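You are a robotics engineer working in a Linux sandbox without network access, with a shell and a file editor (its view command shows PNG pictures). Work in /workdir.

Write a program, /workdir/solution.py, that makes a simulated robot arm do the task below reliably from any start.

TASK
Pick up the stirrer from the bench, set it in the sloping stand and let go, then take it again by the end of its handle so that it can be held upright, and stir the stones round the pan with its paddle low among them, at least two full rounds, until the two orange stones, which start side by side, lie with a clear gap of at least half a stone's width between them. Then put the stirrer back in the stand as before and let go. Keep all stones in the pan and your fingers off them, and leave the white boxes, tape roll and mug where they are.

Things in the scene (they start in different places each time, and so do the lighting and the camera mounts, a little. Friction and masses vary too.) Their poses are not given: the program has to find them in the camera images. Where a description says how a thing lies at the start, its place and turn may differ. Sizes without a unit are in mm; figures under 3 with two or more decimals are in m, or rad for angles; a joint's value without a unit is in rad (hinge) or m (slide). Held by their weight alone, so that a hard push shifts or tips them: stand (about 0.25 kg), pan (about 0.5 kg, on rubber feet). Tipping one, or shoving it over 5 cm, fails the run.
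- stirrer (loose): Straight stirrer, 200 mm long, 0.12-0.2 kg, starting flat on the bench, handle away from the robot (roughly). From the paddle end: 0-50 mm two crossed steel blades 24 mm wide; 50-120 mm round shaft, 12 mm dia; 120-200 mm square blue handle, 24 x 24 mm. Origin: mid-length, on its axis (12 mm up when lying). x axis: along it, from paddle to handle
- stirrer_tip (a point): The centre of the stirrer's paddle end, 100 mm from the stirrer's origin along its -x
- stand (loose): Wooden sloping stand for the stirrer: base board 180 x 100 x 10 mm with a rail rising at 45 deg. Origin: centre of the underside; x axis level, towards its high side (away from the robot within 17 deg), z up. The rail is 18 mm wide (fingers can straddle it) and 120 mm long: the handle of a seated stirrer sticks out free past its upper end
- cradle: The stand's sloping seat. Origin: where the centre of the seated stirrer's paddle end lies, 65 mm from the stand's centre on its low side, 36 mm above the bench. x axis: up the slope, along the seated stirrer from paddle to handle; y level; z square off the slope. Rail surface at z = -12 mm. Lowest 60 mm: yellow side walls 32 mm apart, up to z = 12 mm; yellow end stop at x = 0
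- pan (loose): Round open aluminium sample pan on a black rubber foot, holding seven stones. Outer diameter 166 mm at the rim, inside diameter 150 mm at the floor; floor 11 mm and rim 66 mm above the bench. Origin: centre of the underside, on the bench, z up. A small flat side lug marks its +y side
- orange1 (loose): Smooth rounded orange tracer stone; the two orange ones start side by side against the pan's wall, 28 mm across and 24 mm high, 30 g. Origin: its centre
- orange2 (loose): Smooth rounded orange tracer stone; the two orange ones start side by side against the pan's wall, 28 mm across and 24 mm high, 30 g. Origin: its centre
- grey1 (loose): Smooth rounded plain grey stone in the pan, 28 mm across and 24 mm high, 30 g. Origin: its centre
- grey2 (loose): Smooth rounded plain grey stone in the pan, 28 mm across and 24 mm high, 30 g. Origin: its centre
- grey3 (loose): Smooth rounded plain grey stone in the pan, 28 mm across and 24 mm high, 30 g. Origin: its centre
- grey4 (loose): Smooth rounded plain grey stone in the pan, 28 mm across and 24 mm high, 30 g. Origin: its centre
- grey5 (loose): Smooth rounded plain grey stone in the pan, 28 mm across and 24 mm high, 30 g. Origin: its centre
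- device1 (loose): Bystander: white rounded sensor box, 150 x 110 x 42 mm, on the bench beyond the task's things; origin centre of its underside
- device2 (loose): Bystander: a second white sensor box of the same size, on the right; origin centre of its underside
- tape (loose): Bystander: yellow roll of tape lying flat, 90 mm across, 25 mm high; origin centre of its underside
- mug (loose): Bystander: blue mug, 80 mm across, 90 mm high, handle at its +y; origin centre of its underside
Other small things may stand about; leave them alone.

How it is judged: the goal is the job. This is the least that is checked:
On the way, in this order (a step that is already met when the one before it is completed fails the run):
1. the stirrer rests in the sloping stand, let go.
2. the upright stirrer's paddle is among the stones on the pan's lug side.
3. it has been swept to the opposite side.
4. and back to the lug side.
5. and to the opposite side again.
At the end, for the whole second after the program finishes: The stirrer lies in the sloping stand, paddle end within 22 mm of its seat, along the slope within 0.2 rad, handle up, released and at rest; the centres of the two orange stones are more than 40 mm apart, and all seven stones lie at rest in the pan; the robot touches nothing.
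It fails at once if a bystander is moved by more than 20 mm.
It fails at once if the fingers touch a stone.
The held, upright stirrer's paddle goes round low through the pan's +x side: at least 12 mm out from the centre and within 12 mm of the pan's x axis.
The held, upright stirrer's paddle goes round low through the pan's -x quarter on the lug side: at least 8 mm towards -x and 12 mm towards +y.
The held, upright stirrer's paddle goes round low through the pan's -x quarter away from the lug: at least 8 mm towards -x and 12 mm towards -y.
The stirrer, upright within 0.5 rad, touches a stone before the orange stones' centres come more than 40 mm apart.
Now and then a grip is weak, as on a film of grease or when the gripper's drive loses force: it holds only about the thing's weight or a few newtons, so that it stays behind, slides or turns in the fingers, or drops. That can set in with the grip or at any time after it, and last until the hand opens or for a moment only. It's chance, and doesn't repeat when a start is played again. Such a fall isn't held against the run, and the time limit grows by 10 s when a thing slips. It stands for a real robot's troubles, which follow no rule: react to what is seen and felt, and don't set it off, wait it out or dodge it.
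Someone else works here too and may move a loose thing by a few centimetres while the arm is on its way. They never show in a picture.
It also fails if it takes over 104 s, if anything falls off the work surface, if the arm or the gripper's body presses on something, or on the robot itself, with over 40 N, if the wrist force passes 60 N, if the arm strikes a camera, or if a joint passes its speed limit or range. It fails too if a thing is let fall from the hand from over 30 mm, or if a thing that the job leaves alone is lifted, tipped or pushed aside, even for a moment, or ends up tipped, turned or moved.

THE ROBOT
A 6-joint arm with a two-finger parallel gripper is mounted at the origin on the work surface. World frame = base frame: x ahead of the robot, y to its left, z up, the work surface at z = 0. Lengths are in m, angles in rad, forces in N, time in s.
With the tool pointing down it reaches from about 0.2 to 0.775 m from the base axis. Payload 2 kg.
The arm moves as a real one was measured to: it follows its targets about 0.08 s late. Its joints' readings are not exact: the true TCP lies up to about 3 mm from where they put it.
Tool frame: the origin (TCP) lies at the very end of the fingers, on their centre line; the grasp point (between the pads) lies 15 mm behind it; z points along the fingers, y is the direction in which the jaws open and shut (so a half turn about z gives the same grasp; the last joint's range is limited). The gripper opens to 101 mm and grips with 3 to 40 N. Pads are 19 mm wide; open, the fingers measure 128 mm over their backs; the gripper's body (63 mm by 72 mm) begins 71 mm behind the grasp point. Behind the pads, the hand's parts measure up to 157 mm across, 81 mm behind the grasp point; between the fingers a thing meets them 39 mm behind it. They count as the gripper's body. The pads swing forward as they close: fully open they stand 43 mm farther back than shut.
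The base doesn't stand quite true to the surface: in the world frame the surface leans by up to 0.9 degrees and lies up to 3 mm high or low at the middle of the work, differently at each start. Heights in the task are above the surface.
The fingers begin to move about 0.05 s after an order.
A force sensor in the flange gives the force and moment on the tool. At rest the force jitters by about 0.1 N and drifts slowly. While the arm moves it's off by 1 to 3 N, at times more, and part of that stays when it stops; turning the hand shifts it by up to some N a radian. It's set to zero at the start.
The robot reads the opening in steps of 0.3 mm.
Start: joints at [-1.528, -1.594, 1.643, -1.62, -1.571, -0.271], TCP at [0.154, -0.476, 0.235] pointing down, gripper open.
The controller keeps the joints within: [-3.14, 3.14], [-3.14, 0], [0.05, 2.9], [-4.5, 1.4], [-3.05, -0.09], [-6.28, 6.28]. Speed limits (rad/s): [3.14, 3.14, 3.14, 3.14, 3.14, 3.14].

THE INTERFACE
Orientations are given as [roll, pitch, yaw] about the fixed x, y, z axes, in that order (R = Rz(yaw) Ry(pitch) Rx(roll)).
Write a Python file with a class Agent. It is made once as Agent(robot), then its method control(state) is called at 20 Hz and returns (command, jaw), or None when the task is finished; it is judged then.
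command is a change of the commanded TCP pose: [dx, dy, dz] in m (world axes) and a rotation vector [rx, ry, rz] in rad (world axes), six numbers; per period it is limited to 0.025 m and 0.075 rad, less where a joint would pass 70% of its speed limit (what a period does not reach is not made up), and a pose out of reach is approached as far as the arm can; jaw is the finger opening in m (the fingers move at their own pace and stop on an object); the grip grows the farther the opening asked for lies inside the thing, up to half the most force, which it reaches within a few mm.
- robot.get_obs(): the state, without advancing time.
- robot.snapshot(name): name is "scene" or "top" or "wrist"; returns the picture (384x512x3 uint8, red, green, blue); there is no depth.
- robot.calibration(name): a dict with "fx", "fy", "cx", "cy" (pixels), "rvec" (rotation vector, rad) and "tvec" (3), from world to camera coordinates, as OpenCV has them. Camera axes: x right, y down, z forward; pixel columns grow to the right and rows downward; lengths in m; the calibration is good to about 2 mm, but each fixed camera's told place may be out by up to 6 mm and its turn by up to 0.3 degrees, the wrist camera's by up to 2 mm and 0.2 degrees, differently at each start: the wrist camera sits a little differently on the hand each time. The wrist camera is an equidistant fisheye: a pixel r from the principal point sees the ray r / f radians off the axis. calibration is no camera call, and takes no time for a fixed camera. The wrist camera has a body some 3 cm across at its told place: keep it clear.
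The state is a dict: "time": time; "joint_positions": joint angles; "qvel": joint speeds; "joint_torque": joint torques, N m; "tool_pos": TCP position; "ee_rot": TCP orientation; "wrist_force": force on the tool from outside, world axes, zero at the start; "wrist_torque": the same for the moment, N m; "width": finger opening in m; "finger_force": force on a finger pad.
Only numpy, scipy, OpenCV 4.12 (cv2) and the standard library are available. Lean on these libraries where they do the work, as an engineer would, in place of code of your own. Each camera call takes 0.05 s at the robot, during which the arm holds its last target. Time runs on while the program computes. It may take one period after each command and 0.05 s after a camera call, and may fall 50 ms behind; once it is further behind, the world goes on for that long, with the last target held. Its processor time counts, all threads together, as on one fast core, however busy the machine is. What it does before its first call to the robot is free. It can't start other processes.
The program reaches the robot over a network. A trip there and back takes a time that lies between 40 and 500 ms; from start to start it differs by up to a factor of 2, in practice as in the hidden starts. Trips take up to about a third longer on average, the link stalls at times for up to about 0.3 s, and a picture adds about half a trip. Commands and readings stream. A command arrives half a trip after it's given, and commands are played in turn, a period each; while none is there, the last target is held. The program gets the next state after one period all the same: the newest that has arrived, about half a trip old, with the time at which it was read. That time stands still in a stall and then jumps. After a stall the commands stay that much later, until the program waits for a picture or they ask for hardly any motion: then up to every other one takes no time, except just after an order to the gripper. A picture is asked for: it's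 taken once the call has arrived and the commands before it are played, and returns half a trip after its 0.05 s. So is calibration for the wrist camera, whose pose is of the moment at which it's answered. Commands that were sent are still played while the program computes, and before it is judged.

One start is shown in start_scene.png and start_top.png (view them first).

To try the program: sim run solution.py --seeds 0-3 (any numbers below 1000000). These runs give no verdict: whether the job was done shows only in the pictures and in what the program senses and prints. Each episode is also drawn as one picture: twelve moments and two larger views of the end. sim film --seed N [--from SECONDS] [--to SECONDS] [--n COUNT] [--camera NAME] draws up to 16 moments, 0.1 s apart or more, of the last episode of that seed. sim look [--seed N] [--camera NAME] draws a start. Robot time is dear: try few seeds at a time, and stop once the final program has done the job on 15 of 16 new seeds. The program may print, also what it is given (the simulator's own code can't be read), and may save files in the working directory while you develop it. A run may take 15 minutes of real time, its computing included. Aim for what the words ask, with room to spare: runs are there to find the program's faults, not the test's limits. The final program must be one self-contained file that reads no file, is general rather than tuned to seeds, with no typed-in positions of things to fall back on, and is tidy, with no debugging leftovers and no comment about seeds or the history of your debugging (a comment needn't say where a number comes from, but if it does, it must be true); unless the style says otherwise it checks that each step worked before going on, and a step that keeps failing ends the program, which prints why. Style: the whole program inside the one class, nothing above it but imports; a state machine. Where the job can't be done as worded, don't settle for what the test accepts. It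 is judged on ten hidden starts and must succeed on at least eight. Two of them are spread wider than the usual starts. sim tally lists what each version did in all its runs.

View /workdir/start_scene.png

View /workdir/start_top.png

```bash
cd /workdir; ls -la; sim --help; sim run --help; sim look --help; sim film --help; nproc; python3 -V
```

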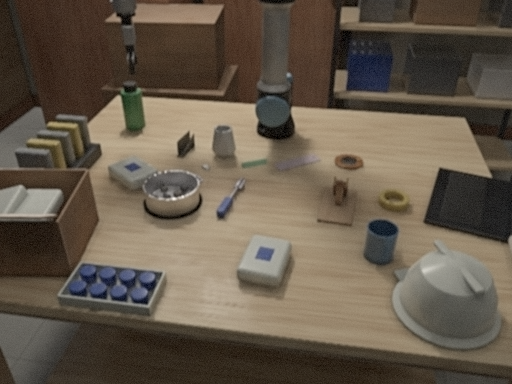

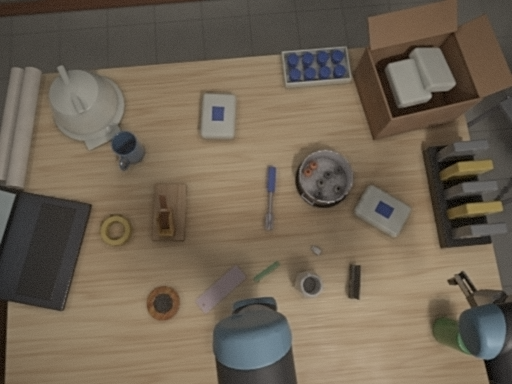

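```text
total 560
drwxr-xr-x  3 agent agent   4096 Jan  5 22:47 .
drwxr-xr-x 23 root  root    4096 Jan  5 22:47 ..
drwxr-xr-x  2 agent agent   4096 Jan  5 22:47 pics
-rw-r--r--  1 agent agent 294585 Jan  1  1970 start_scene.png
-rw-r--r--  1 agent agent 265423 Jan  1  1970 start_top.png
usage: sim [-h] {run,look,film,tally} ...

positional arguments:
  {run,look,film,tally}

options:
  -h, --help            show this help message and exit
usage: sim run [-h] [--seeds SEEDS] [--film] program

positional arguments:
  program

options:
  -h, --help     show this help message and exit
  --seeds SEEDS
  --film
usage: sim look [-h] [--seed SEED] [--camera CAMERA]

options:
  -h, --help       show this help message and exit
  --seed SEED
  --camera CAMERA
usage: sim film [-h] [--seed SEED] [--from START] [--to STOP] [--n N]
                [--camera CAMERA]

options:
  -h, --help       show this help message and exit
  --seed SEED
  --from START
  --to STOP
  --n N
  --camera CAMERA
4
Python 3.13.15
```

```bash
cd /workdir; for s in 0 1 2 3; do sim look --seed $s; done; sim look --seed 0 --camera wrist; sim look --seed 0 --camera top; ls -la pics; sim tally; python3 -c "import cv2,scipy,numpy;print(cv2.__version__,scipy.__version__,numpy.__version__)"; pip list 2>/dev/null
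```

```text
picture: /workdir/pics/look_1.png
picture: /workdir/pics/look_2.png
picture: /workdir/pics/look_3.png
picture: /workdir/pics/look_4.png
picture: /workdir/pics/look_5.png
picture: /workdir/pics/look_6.png
total 1676
drwxr-xr-x 2 agent agent   4096 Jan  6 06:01 .
drwxr-xr-x 3 agent agent   4096 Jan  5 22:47 ..
-rw-r--r-- 1 agent agent 287517 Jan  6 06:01 look_1.png
-rw-r--r-- 1 agent agent 292758 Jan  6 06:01 look_2.png
-rw-r--r-- 1 agent agent 290873 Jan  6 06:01 look_3.png
-rw-r--r-- 1 agent agent 286732 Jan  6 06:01 look_4.png
-rw-r--r-- 1 agent agent 267594 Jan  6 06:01 look_5.png
-rw-r--r-- 1 agent agent 263974 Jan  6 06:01 look_6.png
no runs yet
4.12.0 1.16.1 2.3.5
```

```bash
cd /workdir; for s in 1 2 3 4 5 6 7 8; do sim look --seed $s --camera top; done; cat > mont.py <<'E'
import sys,cv2,numpy as np
out=sys.argv[1]; nc=int(sys.argv[2]); sc=float(sys.argv[3])
ims=[cv2.imread(f) for f in sys.argv[4:]]
ims=[cv2.resize(i,None,fx=sc,fy=sc,interpolation=cv2.INTER_CUBIC) for i in ims]
while len(ims)%nc: ims.append(np.zeros_like(ims[0]))
cv2.imwrite(out,np.vstack([np.hstack(ims[i:i+nc]) for i in range(0,len(ims),nc)]))
E
python3 mont.py m.png 3 1 pics/look_{6,7,8,9,10,11,12,13,14}.png;python3 mont.py m2.png 3 1 pics/look_{1,2,3,4,5}.png
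```

View /workdir/m.png

View /workdir/m2.png

```text
picture: /workdir/pics/look_7.png
picture: /workdir/pics/look_8.png
picture: /workdir/pics/look_9.png
picture: /workdir/pics/look_10.png
picture: /workdir/pics/look_11.png
picture: /workdir/pics/look_12.png
picture: /workdir/pics/look_13.png
picture: /workdir/pics/look_14.png
```

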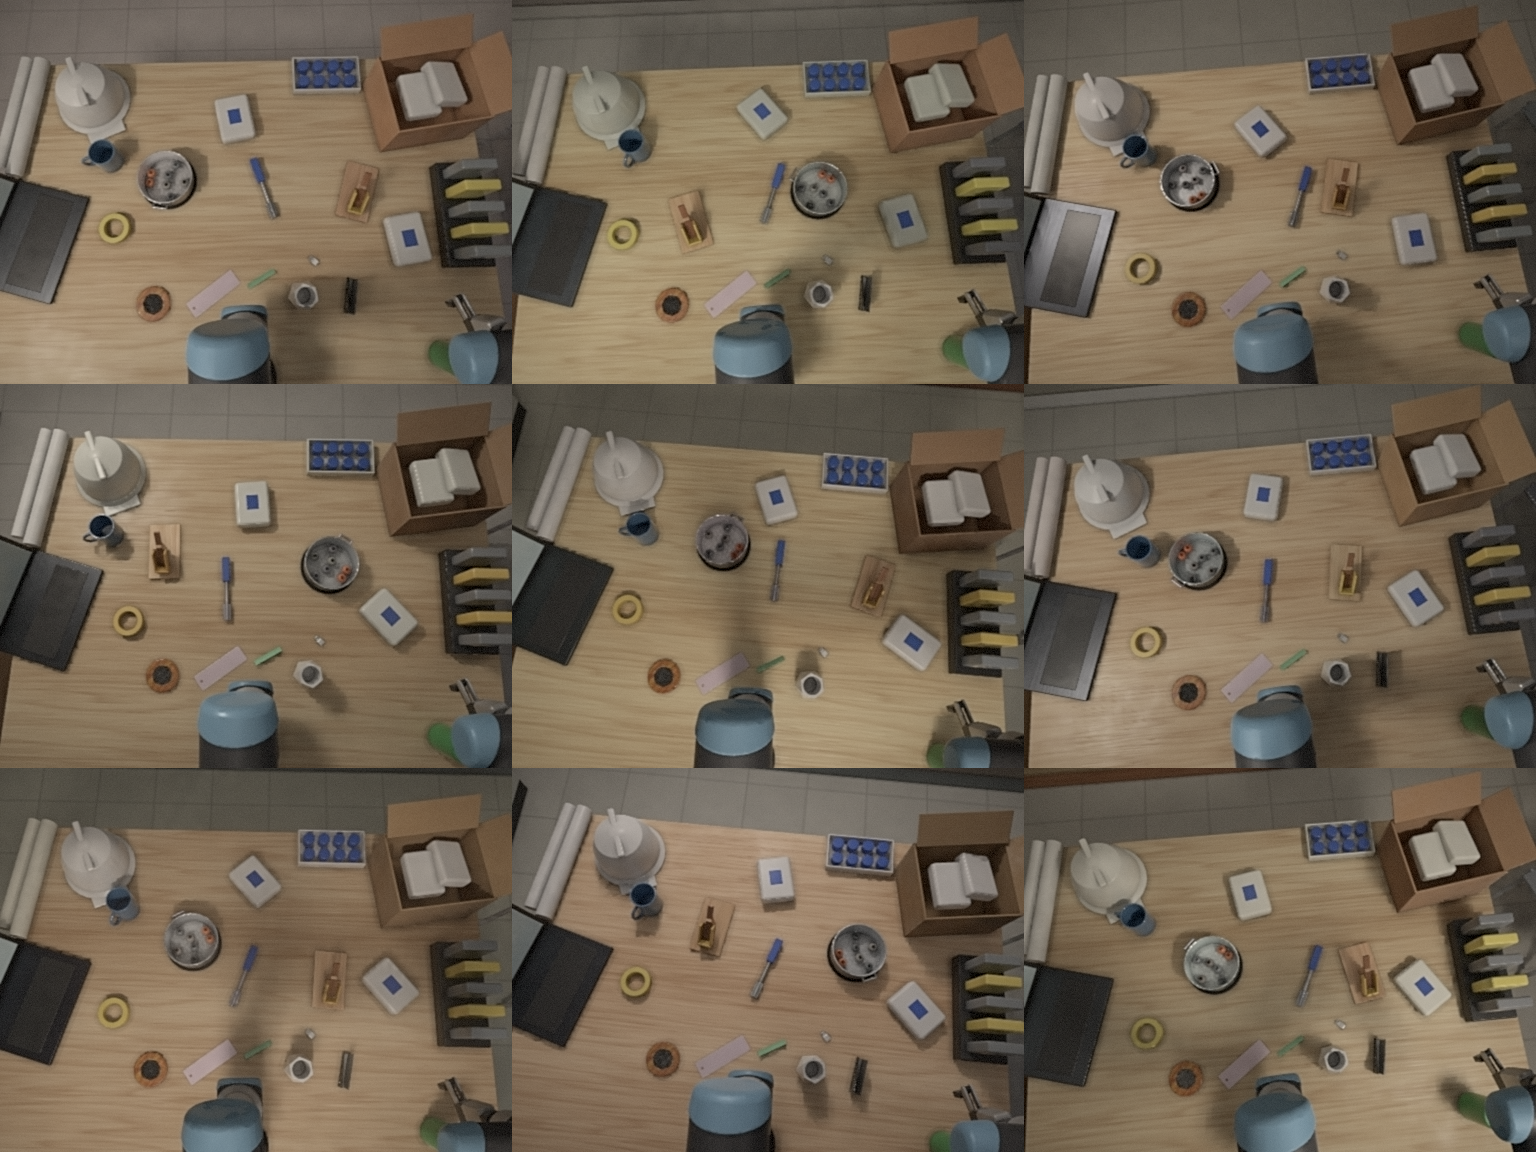

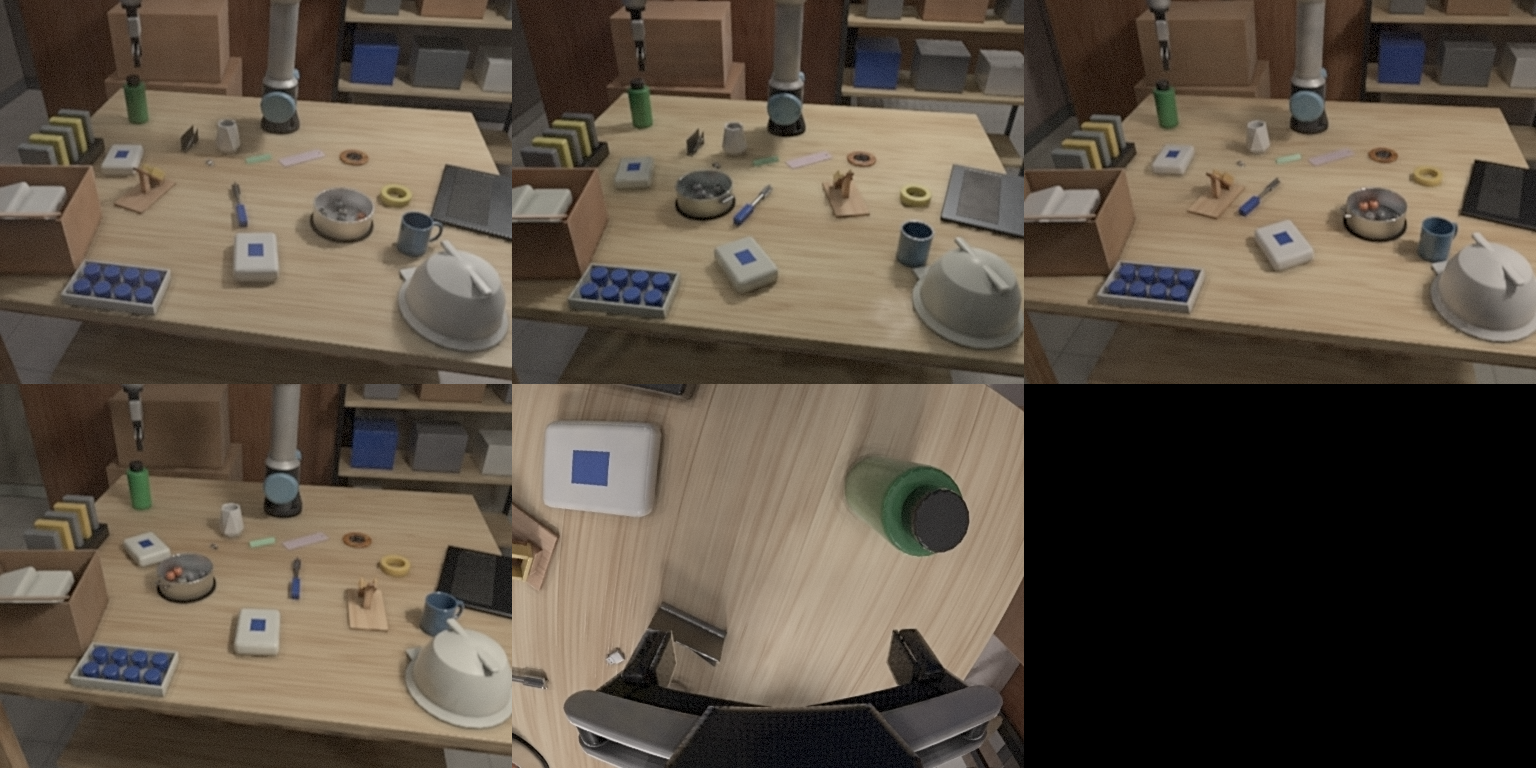

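```bash
cd /workdir; mkdir -p data; cat > probe.py <<'E'
import numpy as np, cv2, pickle, time, os
from scipy.spatial.transform import Rotation as Ro
class Agent:
    def __init__(s, robot):
        s.r=robot; s.log=[]; s.pics=[]; s.g=s.run()
    def control(s, st):
        s.st=st; s.log.append(st)
        try: return next(s.g)
        except StopIteration:
            pickle.dump((s.log,s.pics),open('data/probe_%d.pkl'%time.time_ns(),'wb')); return None
    def snap(s,n):
        t0=s.r.get_obs()['time']
        im=s.r.snapshot(n); t1=s.r.get_obs()['time']; c=s.r.calibration(n); o=s.r.get_obs()
        print(n,t0,t1,o['time'])
        s.pics.append((n,im,c,o))
    def move(s,p,R,jaw=0.101):
        p=np.array(p); d=p-s.p; w=(R*s.R.inv()).as_rotvec()
        n=int(max(np.linalg.norm(d)/0.012,np.linalg.norm(w)/0.04,6))
        u=np.linspace(0,1,n+1); u=np.diff(u*u*(3-2*u))
        for k in u: yield np.r_[d*k,w*k],jaw
        s.p=p; s.R=R
        for k in range(10): yield np.zeros(6),jaw
        print('err',s.st['tool_pos']-p, s.st['joint_positions'],s.st['wrist_force'],s.st['wrist_torque'])
    def run(s):
        np.set_printoptions(precision=4,suppress=True,linewidth=200)
        print(s.st)
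        s.p=np.array(s.st['tool_pos']); s.R=Ro.from_euler('xyz',s.st['ee_rot']) if np.size(s.st['ee_rot'])==3 else Ro.from_matrix(s.st['ee_rot'])
        for n in ['top','scene','wrist']:
            s.snap(n); print(s.pics[-1][2])
        c=s.pics[-1][2]; Rc=Ro.from_rotvec(np.ravel(c['rvec'])).inv(); pc=-Rc.apply(np.ravel(c['tvec']))
        off=s.R.inv().apply(pc-s.p)
        print('cam in tool',off,(s.R.inv()*Rc).as_matrix(), s.R.as_matrix())
        x=s.R.apply([1,0,0]); 
        D=Ro.from_euler('xyz',[np.pi,0,0 if x[0]>0 else np.pi])
        yield from s.move(s.p+[0.1,0.05,0.05],s.R)
        for y in (-0.3,-0.1,0.2):
            yield from s.move([0.45,y,0.2],D); s.snap('wrist')
        s.snap('top'); s.snap('scene')
        yield from s.move([0.45,-0.1,0.12],D,0.05); s.snap('wrist')
        yield from s.move([0.42,-0.33,0.2],Ro.from_rotvec([0,-0.6,0])*D,0.024); s.snap('wrist');s.snap('scene');s.snap('top')
        yield from s.move([0.58,-0.35,0.22],Ro.from_rotvec([0,0.4,0])*D,0.0); s.snap('wrist');s.snap('scene');s.snap('top')
E
sim run probe.py --seeds 0; ls data pics
```

```text
seed 0: ran (16.58 s)
  peaks (forces smoothed over 0.04 s; joint_speed as a share of its limit): {'wrist_N': 2.2, 'joint_speed': 0.62}
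  printed:
    {'time': 0.0, 'joint_positions': array([-1.5283, -1.5939,  1.6434, -1.6203, -1.5708, -0.2713]), 'qvel': array([ 0.0007, -0.0003, -0.0021, -0.0009, -0.0015, -0.0001]), 'joint_torque': array([ -0.0939, -21.1967, -22.5221,  -2.4549,  -0.0059,   0.0172]), 'tool_pos': array([ 0.1543, -0.4756,  0.235 ]), 'ee_rot': array([ 3.1416, -0.    , -1.257 ]), 'wrist_force': array([0., 0., 0.]), 'wrist_torque': array([-0.0001, -0.0011,  0.0007]), 'finger_force': 0.0, 'width': 0.10082}
    top 0.0 0.1667 0.1667
    {'fx': 379.79182006300783, 'fy': 379.79182006300783, 'cx': 254.3338418971474, 'cy': 192.49899694082907, 'rvec': array([ 2.0727, -2.1263,  0.2276]), 'tvec': array([-0.0108,  0.5278,  1.0803])}
    scene 0.1667 0.3833 0.3833
    {'fx': 493.1958671314884, 'fy': 493.1958671314884, 'cx': 255.51257838212487, 'cy': 190.87929921671437, 'rvec': array([ 1.5028,  1.783 , -0.9344]), 'tvec': array([ 0.0884, -0.2385,  1.9002])}
    wrist 0.3833 0.6083 0.725
    {'fx': 343.43787439057223, 'fy': 343.43787439057223, 'cx': 256.222550468004, 'cy': 194.83350329130337, 'rvec': array([-0.4721,  2.9835,  0.6037]), 'tvec': array([0.0066, 0.3824, 0.6053])}
    cam in tool [ 0.0876 -0.0063 -0.1741] [[-0.0001 -0.9214 -0.3886]
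     [ 1.      0.0002 -0.0007]
     [ 0.0008 -0.3886  0.9214]] [[ 0.3087 -0.9512 -0.    ]
     [-0.9512 -0.3087 -0.    ]
     [ 0.      0.     -1.    ]]
    err [0. 0. 0.] [-1.3058 -1.6025  1.5241 -1.4924 -1.5708 -0.0488] [-0.0653  0.3381 -0.3155] [0.0051 0.0159 0.017 ]
    err [0. 0. 0.] [-0.8384 -1.487   1.6227 -1.7064 -1.5708 -0.8384] [-7.3101 -2.6543 -0.073 ] [-0.0867  0.2499  0.0646]
    wrist 3.7667 3.9917 4.1083
    err [0. 0. 0.] [-0.5136 -1.6828  1.8154 -1.7034 -1.5708 -0.5136] [-6.842  -3.2961 -0.0187] [-0.1016  0.2268  0.0506]
    wrist 5.4083 5.6417 5.7583
    err [-0.  0. -0.] [ 0.1427 -1.6046  1.7435 -1.7097 -1.5708  0.1426] [-6.2281 -3.0375 -0.6521] [-0.1089  0.2095  0.0554]
    wrist 7.5083 7.7417 7.8667
    top 7.8667 8.075 8.075
    scene 8.075 8.3 8.3
    err [-0. -0. -0.] [-0.5136 -1.6354  1.9833 -1.9186 -1.5708 -0.5136] [-6.5665 -2.7684  0.2647] [-0.0821  0.2262  0.0567]
    wrist 10.05 10.2917 10.4083
    err [-0. -0. -0.] [-1.2975 -1.7863  2.1003 -2.0675 -0.996  -1.2433] [-4.9053 -2.6038 -3.233 ] [-0.1104  1.1985 -0.0107]
    wrist 11.9 12.1333 12.25
    scene 12.25 12.4667 12.4667
    top 12.4667 12.6917 12.6917
    err [ 0. -0. -0.] [-0.6282 -0.7631  0.4979 -0.9759 -1.8017 -0.5896] [-6.6273 -3.2453  1.6034] [-0.0662 -0.4499  0.0954]
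    wrist 14.4333 14.6667 14.7917
    scene 14.7917 15.0083 15.0083
    top 15.0083 15.2333 15.2333
seed 0 drawn, picture: /workdir/pics/film_1_0.png
1 run
data:
probe_1799215442541642343.pkl

pics:
film_1_0.png
look_1.png
look_10.png
look_11.png
look_12.png
look_13.png
look_14.png
look_2.png
look_3.png
look_4.png
look_5.png
look_6.png
look_7.png
look_8.png
look_9.png
```

```bash
cd /workdir; cat > v.py <<'E'
import pickle,glob,cv2,numpy as np
np.set_printoptions(precision=4,suppress=True,linewidth=200)
log,pics=pickle.load(open(sorted(glob.glob('data/probe*'))[-1],'rb'))
for i,p in enumerate(pics): cv2.imwrite('data/p%d.png'%i,p[1][...,::-1]); print(i,p[0])
for p in pics[:2]:
    R=cv2.Rodrigues(p[2]['rvec'])[0]; print(-R.T@p[2]['tvec'])
for s in log[::4]: print(s['time'],s['tool_pos'],s['wrist_force'],s['wrist_torque'],s['width'],s['finger_force'])
E
python3 v.py; python3 mont.py m.png 2 1.5 data/p{3,4,5,8,9,12}.png;python3 mont.py m2.png 2 1.5 data/p{6,7,10,11,13,14}.png
```

View /workdir/m.png

View /workdir/m2.png

```text
0 top
1 scene
2 wrist
3 wrist
4 wrist
5 wrist
6 top
7 scene
8 wrist
9 wrist
10 scene
11 top
12 wrist
13 scene
14 top
[ 0.2745 -0.0299  1.1703]
[1.7037 0.1752 0.8614]
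0.0 [ 0.1543 -0.4756  0.235 ] [0. 0. 0.] [-0.0001 -0.0011  0.0007] 0.10082 0.0
0.9167 [ 0.1555 -0.4749  0.2355] [-1.7289 -0.8949 -1.2553] [-0.128   0.2392  0.0059] 0.10082 0.0
1.1167 [ 0.1923 -0.4567  0.2538] [-1.8189  0.4731 -0.6827] [-0.0537  0.1111  0.0006] 0.10082 0.0
1.3167 [ 0.2443 -0.4309  0.2801] [ 0.335   1.0834 -0.2706] [ 0.1434 -0.2884  0.0055] 0.10082 0.0
1.5167 [ 0.2545 -0.4255  0.285 ] [-0.3369  0.1849 -0.335 ] [ 0.0138  0.0056 -0.0011] 0.10082 0.0
1.7167 [ 0.2544 -0.4256  0.285 ] [-0.0653  0.3381 -0.3155] [0.0051 0.0159 0.017 ] 0.10082 0.0
1.9167 [ 0.2546 -0.4254  0.2849] [-0.2311 -0.16   -0.1211] [-0.0164  0.0777 -0.0057] 0.10082 0.0
2.1167 [ 0.2643 -0.4193  0.2807] [-1.9747 -0.4427  0.6866] [-0.0393  0.1155 -0.0027] 0.10082 0.0
2.3167 [ 0.2881 -0.404   0.2703] [-2.4804  0.8869  1.348 ] [-0.0348  0.0932  0.0018] 0.10082 0.0
2.5167 [ 0.3212 -0.3828  0.256 ] [-3.8706 -0.5252 -0.2623] [-0.0025  0.1227  0.0252] 0.10082 0.0
2.7167 [ 0.3585 -0.3589  0.2398] [-4.0416  1.2427 -1.4081] [-0.014   0.1601  0.0492] 0.10082 0.0
2.9167 [ 0.3949 -0.3355  0.224 ] [-4.2464 -0.9761 -0.4583] [0.0103 0.166  0.0445] 0.10082 0.0
3.1167 [ 0.4254 -0.3158  0.2107] [-5.5334 -2.0208 -0.7158] [-0.0408  0.1656  0.0449] 0.10082 0.0
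3.3167 [ 0.4446 -0.3034  0.2023] [-5.9911 -3.7083 -0.2071] [-0.0862  0.1718  0.0483] 0.10082 0.0
3.5167 [ 0.45 -0.3   0.2 ] [-7.2876 -2.5824 -0.0568] [-0.0954  0.2381  0.059 ] 0.10082 0.0
3.7167 [ 0.45 -0.3   0.2 ] [-7.3355 -2.48   -0.1816] [-0.1059  0.237   0.0536] 0.10082 0.0
4.2583 [ 0.45 -0.3   0.2 ] [-6.9802 -3.2934 -0.0351] [-0.1519  0.2351  0.0498] 0.10082 0.0
4.4583 [ 0.45   -0.2787  0.1998] [-5.6496 -4.1352 -0.518 ] [-0.3149  0.2111  0.0459] 0.10082 0.0
4.6667 [ 0.4502 -0.2124  0.2   ] [-6.4575 -4.6425 -1.0518] [-0.1331  0.222   0.053 ] 0.10082 0.0
4.8583 [ 0.4502 -0.1443  0.2001] [-6.027  -3.265  -0.6377] [0.0254 0.2311 0.0454] 0.10082 0.0
5.0583 [ 0.4501 -0.1031  0.2002] [-6.264  -2.6357 -0.6423] [0.0614 0.211  0.0344] 0.10082 0.0
5.2583 [ 0.45   -0.0999  0.2   ] [-6.8134 -3.6294  0.102 ] [-0.1337  0.2253  0.0492] 0.10082 0.0
5.8083 [ 0.45 -0.1   0.2 ] [-6.6967 -3.1077 -0.1785] [-0.1234  0.2245  0.0534] 0.10082 0.0
6.0083 [ 0.45   -0.0973  0.2   ] [-6.487  -3.7659 -0.0227] [-0.2875  0.2103  0.0551] 0.10082 0.0
6.2083 [ 0.4501 -0.0681  0.1999] [-7.2694 -4.8374  0.0994] [-0.2563  0.2249  0.0558] 0.10082 0.0
6.4083 [ 0.4503 -0.0112  0.2   ] [-6.8168 -3.7053 -0.3492] [-0.1665  0.2169  0.0562] 0.10082 0.0
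6.6083 [0.4503 0.0588 0.2   ] [-7.1093 -3.3192 -0.4909] [-0.1209  0.2015  0.0398] 0.10082 0.0
6.8083 [0.4502 0.127  0.2001] [-6.0317 -3.9133 -0.3395] [-0.0622  0.2199  0.0553] 0.10082 0.0
7.0083 [0.45   0.1787 0.2   ] [-6.5765 -2.9268  0.2717] [0.0022 0.2187 0.0583] 0.10082 0.0
7.2083 [0.4499 0.1995 0.2   ] [-6.5389 -2.3391 -0.3063] [0.0049 0.2239 0.051 ] 0.10082 0.0
7.4083 [0.45 0.2  0.2 ] [-6.3853 -3.2979 -0.3434] [-0.1094  0.2104  0.07  ] 0.10082 0.0
8.4 [0.45 0.2  0.2 ] [-6.0166 -3.3315 -0.5637] [-0.103   0.2054  0.0466] 0.10082 0.0
8.6083 [0.4501 0.1918 0.1978] [-6.7061 -2.2121 -0.5505] [0.0997 0.2337 0.0304] 0.09088 0.0
8.8 [0.4502 0.1538 0.1877] [-5.7929 -1.3886 -0.4392] [0.0498 0.2268 0.0497] 0.06674000000000001 0.0
9.0 [0.4503 0.0914 0.1711] [-7.0096 -3.374   1.0093] [-0.0384  0.235   0.0595] 0.049984 0.0
9.2 [0.4503 0.0204 0.1521] [-6.3056 -3.5422 -0.6981] [-0.0996  0.2239  0.0463] 0.049984 0.0
9.4 [ 0.4501 -0.0431  0.1351] [-7.7308 -2.9245  1.0541] [-0.0875  0.225   0.0615] 0.049984 0.0
9.6083 [ 0.4499 -0.086   0.1236] [-5.7351 -4.5373  0.1716] [-0.3267  0.229   0.0739] 0.049984 0.0
9.8 [ 0.4499 -0.0993  0.1201] [-6.4301 -3.0602 -0.1417] [-0.2001  0.214   0.0565] 0.049984 0.0
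10.0 [ 0.45 -0.1   0.12] [-6.3439 -2.7501  0.4097] [-0.0717  0.2079  0.0322] 0.049984 0.0
10.55 [ 0.45 -0.1   0.12] [-6.0534 -2.1185  0.4262] [-0.0314  0.1737  0.0478] 0.049984 0.0
10.7583 [ 0.4481 -0.1162  0.1256] [-6.7156 -2.1895  0.2901] [0.104  0.2212 0.0555] 0.02698 0.0
10.9583 [ 0.4415 -0.1674  0.1435] [-4.6459 -1.9726 -1.7478] [-0.0208  0.4968  0.0593] 0.023856000000000002 0.0
11.15 [ 0.4332 -0.2317  0.1658] [-7.0101 -2.5276 -2.8729] [-0.1168  0.823   0.0272] 0.023856000000000002 0.0
11.35 [ 0.4249 -0.2933  0.187 ] [-6.622  -3.4171 -2.1266] [-0.1837  1.1033 -0.0138] 0.023856000000000002 0.0
11.55 [ 0.4201 -0.3274  0.1988] [-5.8705 -3.4128 -3.1948] [-0.2421  1.2449 -0.0707] 0.023856000000000002 0.0
11.75 [ 0.4199 -0.3301  0.1999] [-5.0643 -2.8435 -2.9459] [-0.1055  1.1984 -0.0213] 0.023856000000000002 0.0
12.7417 [ 0.42 -0.33  0.2 ] [-4.9084 -2.6123 -3.0248] [-0.0965  1.1976 -0.0049] 0.023856000000000002 0.0
12.9333 [ 0.4213 -0.3301  0.1999] [-6.6201 -2.7705 -3.5179] [-0.0902  1.3749  0.0177] 0.014768000000000002 0.0
13.1333 [ 0.4375 -0.3323  0.202 ] [-7.0473 -3.0244 -2.1849] [-0.1141  1.1809  0.021 ] 0.0 0.0
13.3333 [ 0.4685 -0.3363  0.2062] [-6.9341 -2.6204 -1.6879] [-0.0926  0.8154  0.0451] -0.0 0.0
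13.5417 [ 0.5062 -0.3411  0.2111] [-7.0278 -1.6135 -0.729 ] [-0.1012  0.3341  0.0431] -0.0 0.0
13.7333 [ 0.5414 -0.3454  0.2155] [-6.9252 -2.7366  1.3059] [-0.1175 -0.1061  0.0786] -0.0 0.0
13.9333 [ 0.5692 -0.3488  0.2186] [-6.8557 -3.4169  1.7811] [-0.1026 -0.4359  0.0878] -0.0 0.0
14.1333 [ 0.5802 -0.35    0.219 ] [-6.1043 -2.7138  1.6183] [-0.0895 -0.5484  0.0908] -0.0 0.0
14.3333 [ 0.5801 -0.35    0.2199] [-6.7353 -2.8086  2.025 ] [-0.0689 -0.4488  0.091 ] -0.0 0.0
```

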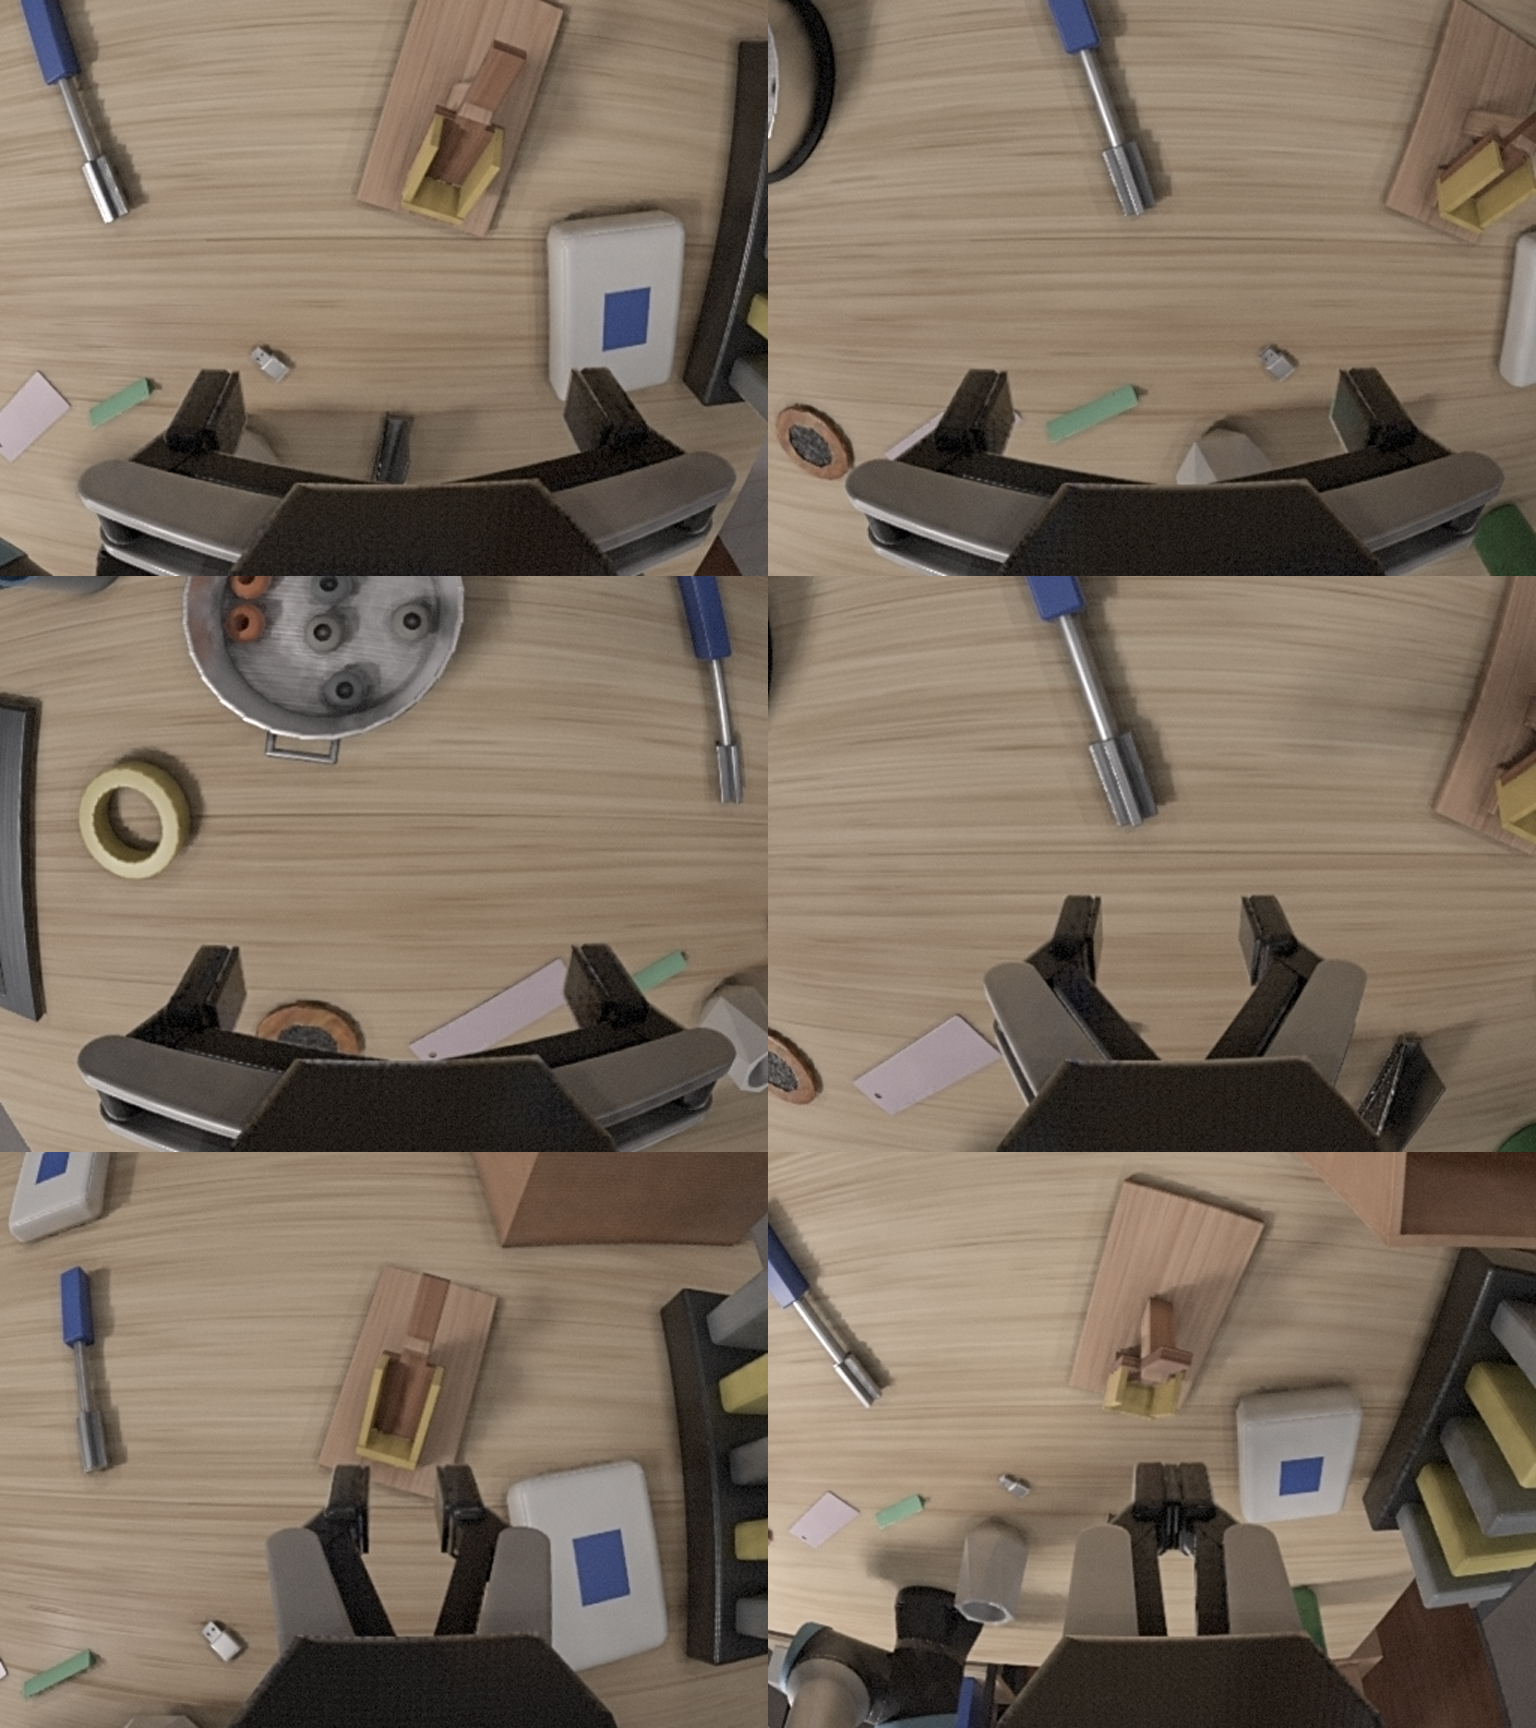

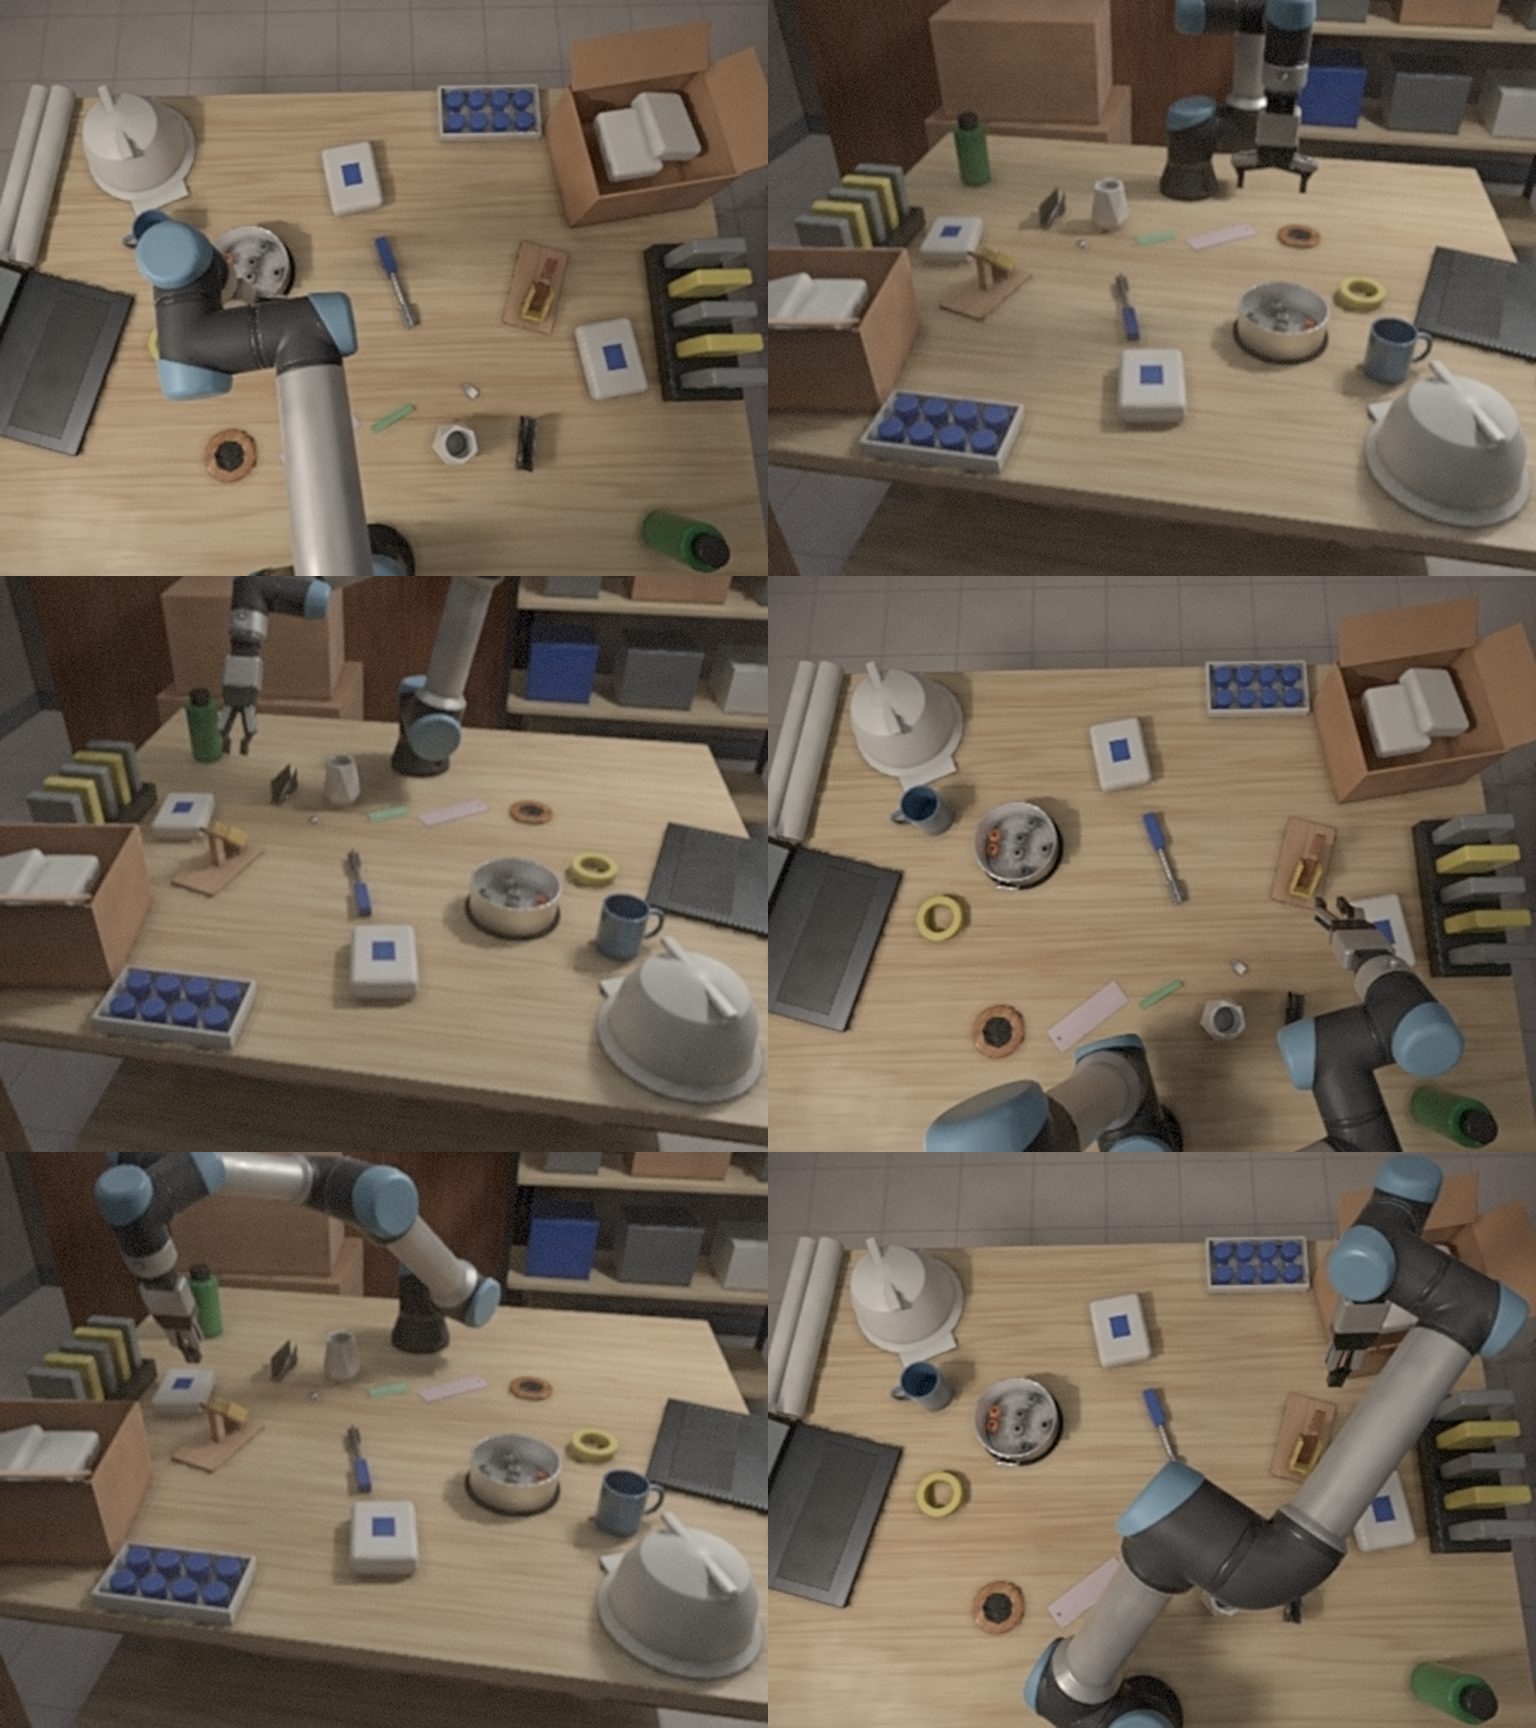

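```bash
cd /workdir; cat > v.py <<'E'
import pickle,glob,cv2,numpy as np
from scipy.spatial.transform import Rotation as Ro
np.set_printoptions(precision=4,suppress=True,linewidth=200)
log,pics=pickle.load(open(sorted(glob.glob('data/probe*'))[-1],'rb'))
def fk(q):
    T=np.diag([-1.,-1,1,1])
    for t,d,a,al in zip(q,[.1625,0,0,.1333,.0997,.0996],[0,-.425,-.3922,0,0,0],[np.pi/2,0,0,np.pi/2,-np.pi/2,0]):
        c,s,ca,sa=np.cos(t),np.sin(t),np.cos(al),np.sin(al)
        T=T@np.array([[c,-s*ca,s*sa,a*c],[s,c*ca,-c*sa,a*s],[0,sa,ca,d],[0,0,0,1]])
    return T
for n,im,c,o in pics:
    if n!='wrist':continue
    R=Ro.from_euler('xyz',o['ee_rot']);T=fk(o['joint_positions'])
    Rc=Ro.from_rotvec(c['rvec']).inv(); pc=-Rc.apply(c['tvec'])
    print(T[:3,:3].T@(o['tool_pos']-T[:3,3]),(Ro.from_matrix(T[:3,:3]).inv()*R).as_rotvec(),R.inv().apply(pc-o['tool_pos']),(R.inv()*Rc).as_rotvec())
cr=lambda i,x,y,w=160:cv2.resize(pics[i][1][y:y+w,x:x+w,::-1],(640,640),interpolation=cv2.INTER_CUBIC)
cv2.imwrite('m.png',np.vstack([np.hstack([cr(3,230,0),cr(9,190,70),cr(4,352,10)]),np.hstack([cr(12,180,30),cr(8,140,10),cr(5,115,0,200)])]))
E
python3 v.py
```

View /workdir/m.png

```text
[-0.0006 -0.0003  0.2334] [-0.      0.     -1.5708] [ 0.0876 -0.0063 -0.1741] [-0.3125 -0.3137  1.5479]
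[-0.0004 -0.0006  0.2334] [-0.      0.     -1.5708] [ 0.0876 -0.0063 -0.1741] [-0.3125 -0.3137  1.5479]
[-0.0006 -0.0004  0.2334] [ 0.     -0.     -1.5708] [ 0.0876 -0.0063 -0.1742] [-0.3125 -0.3137  1.5479]
[-0.0007 -0.      0.2334] [-0.      0.     -1.5708] [ 0.0876 -0.0063 -0.1741] [-0.3125 -0.3137  1.5479]
[-0.0006 -0.0004  0.2333] [ 0.      0.     -1.5708] [ 0.0876 -0.0063 -0.1742] [-0.3125 -0.3137  1.5479]
[-0.0001 -0.0009  0.2338] [ 0.     -0.     -1.5708] [ 0.0876 -0.0063 -0.1742] [-0.3125 -0.3137  1.5479]
[-0.0005 -0.0003  0.2334] [ 0.     -0.     -1.5708] [ 0.0876 -0.0063 -0.1742] [-0.3125 -0.3137  1.5479]
```

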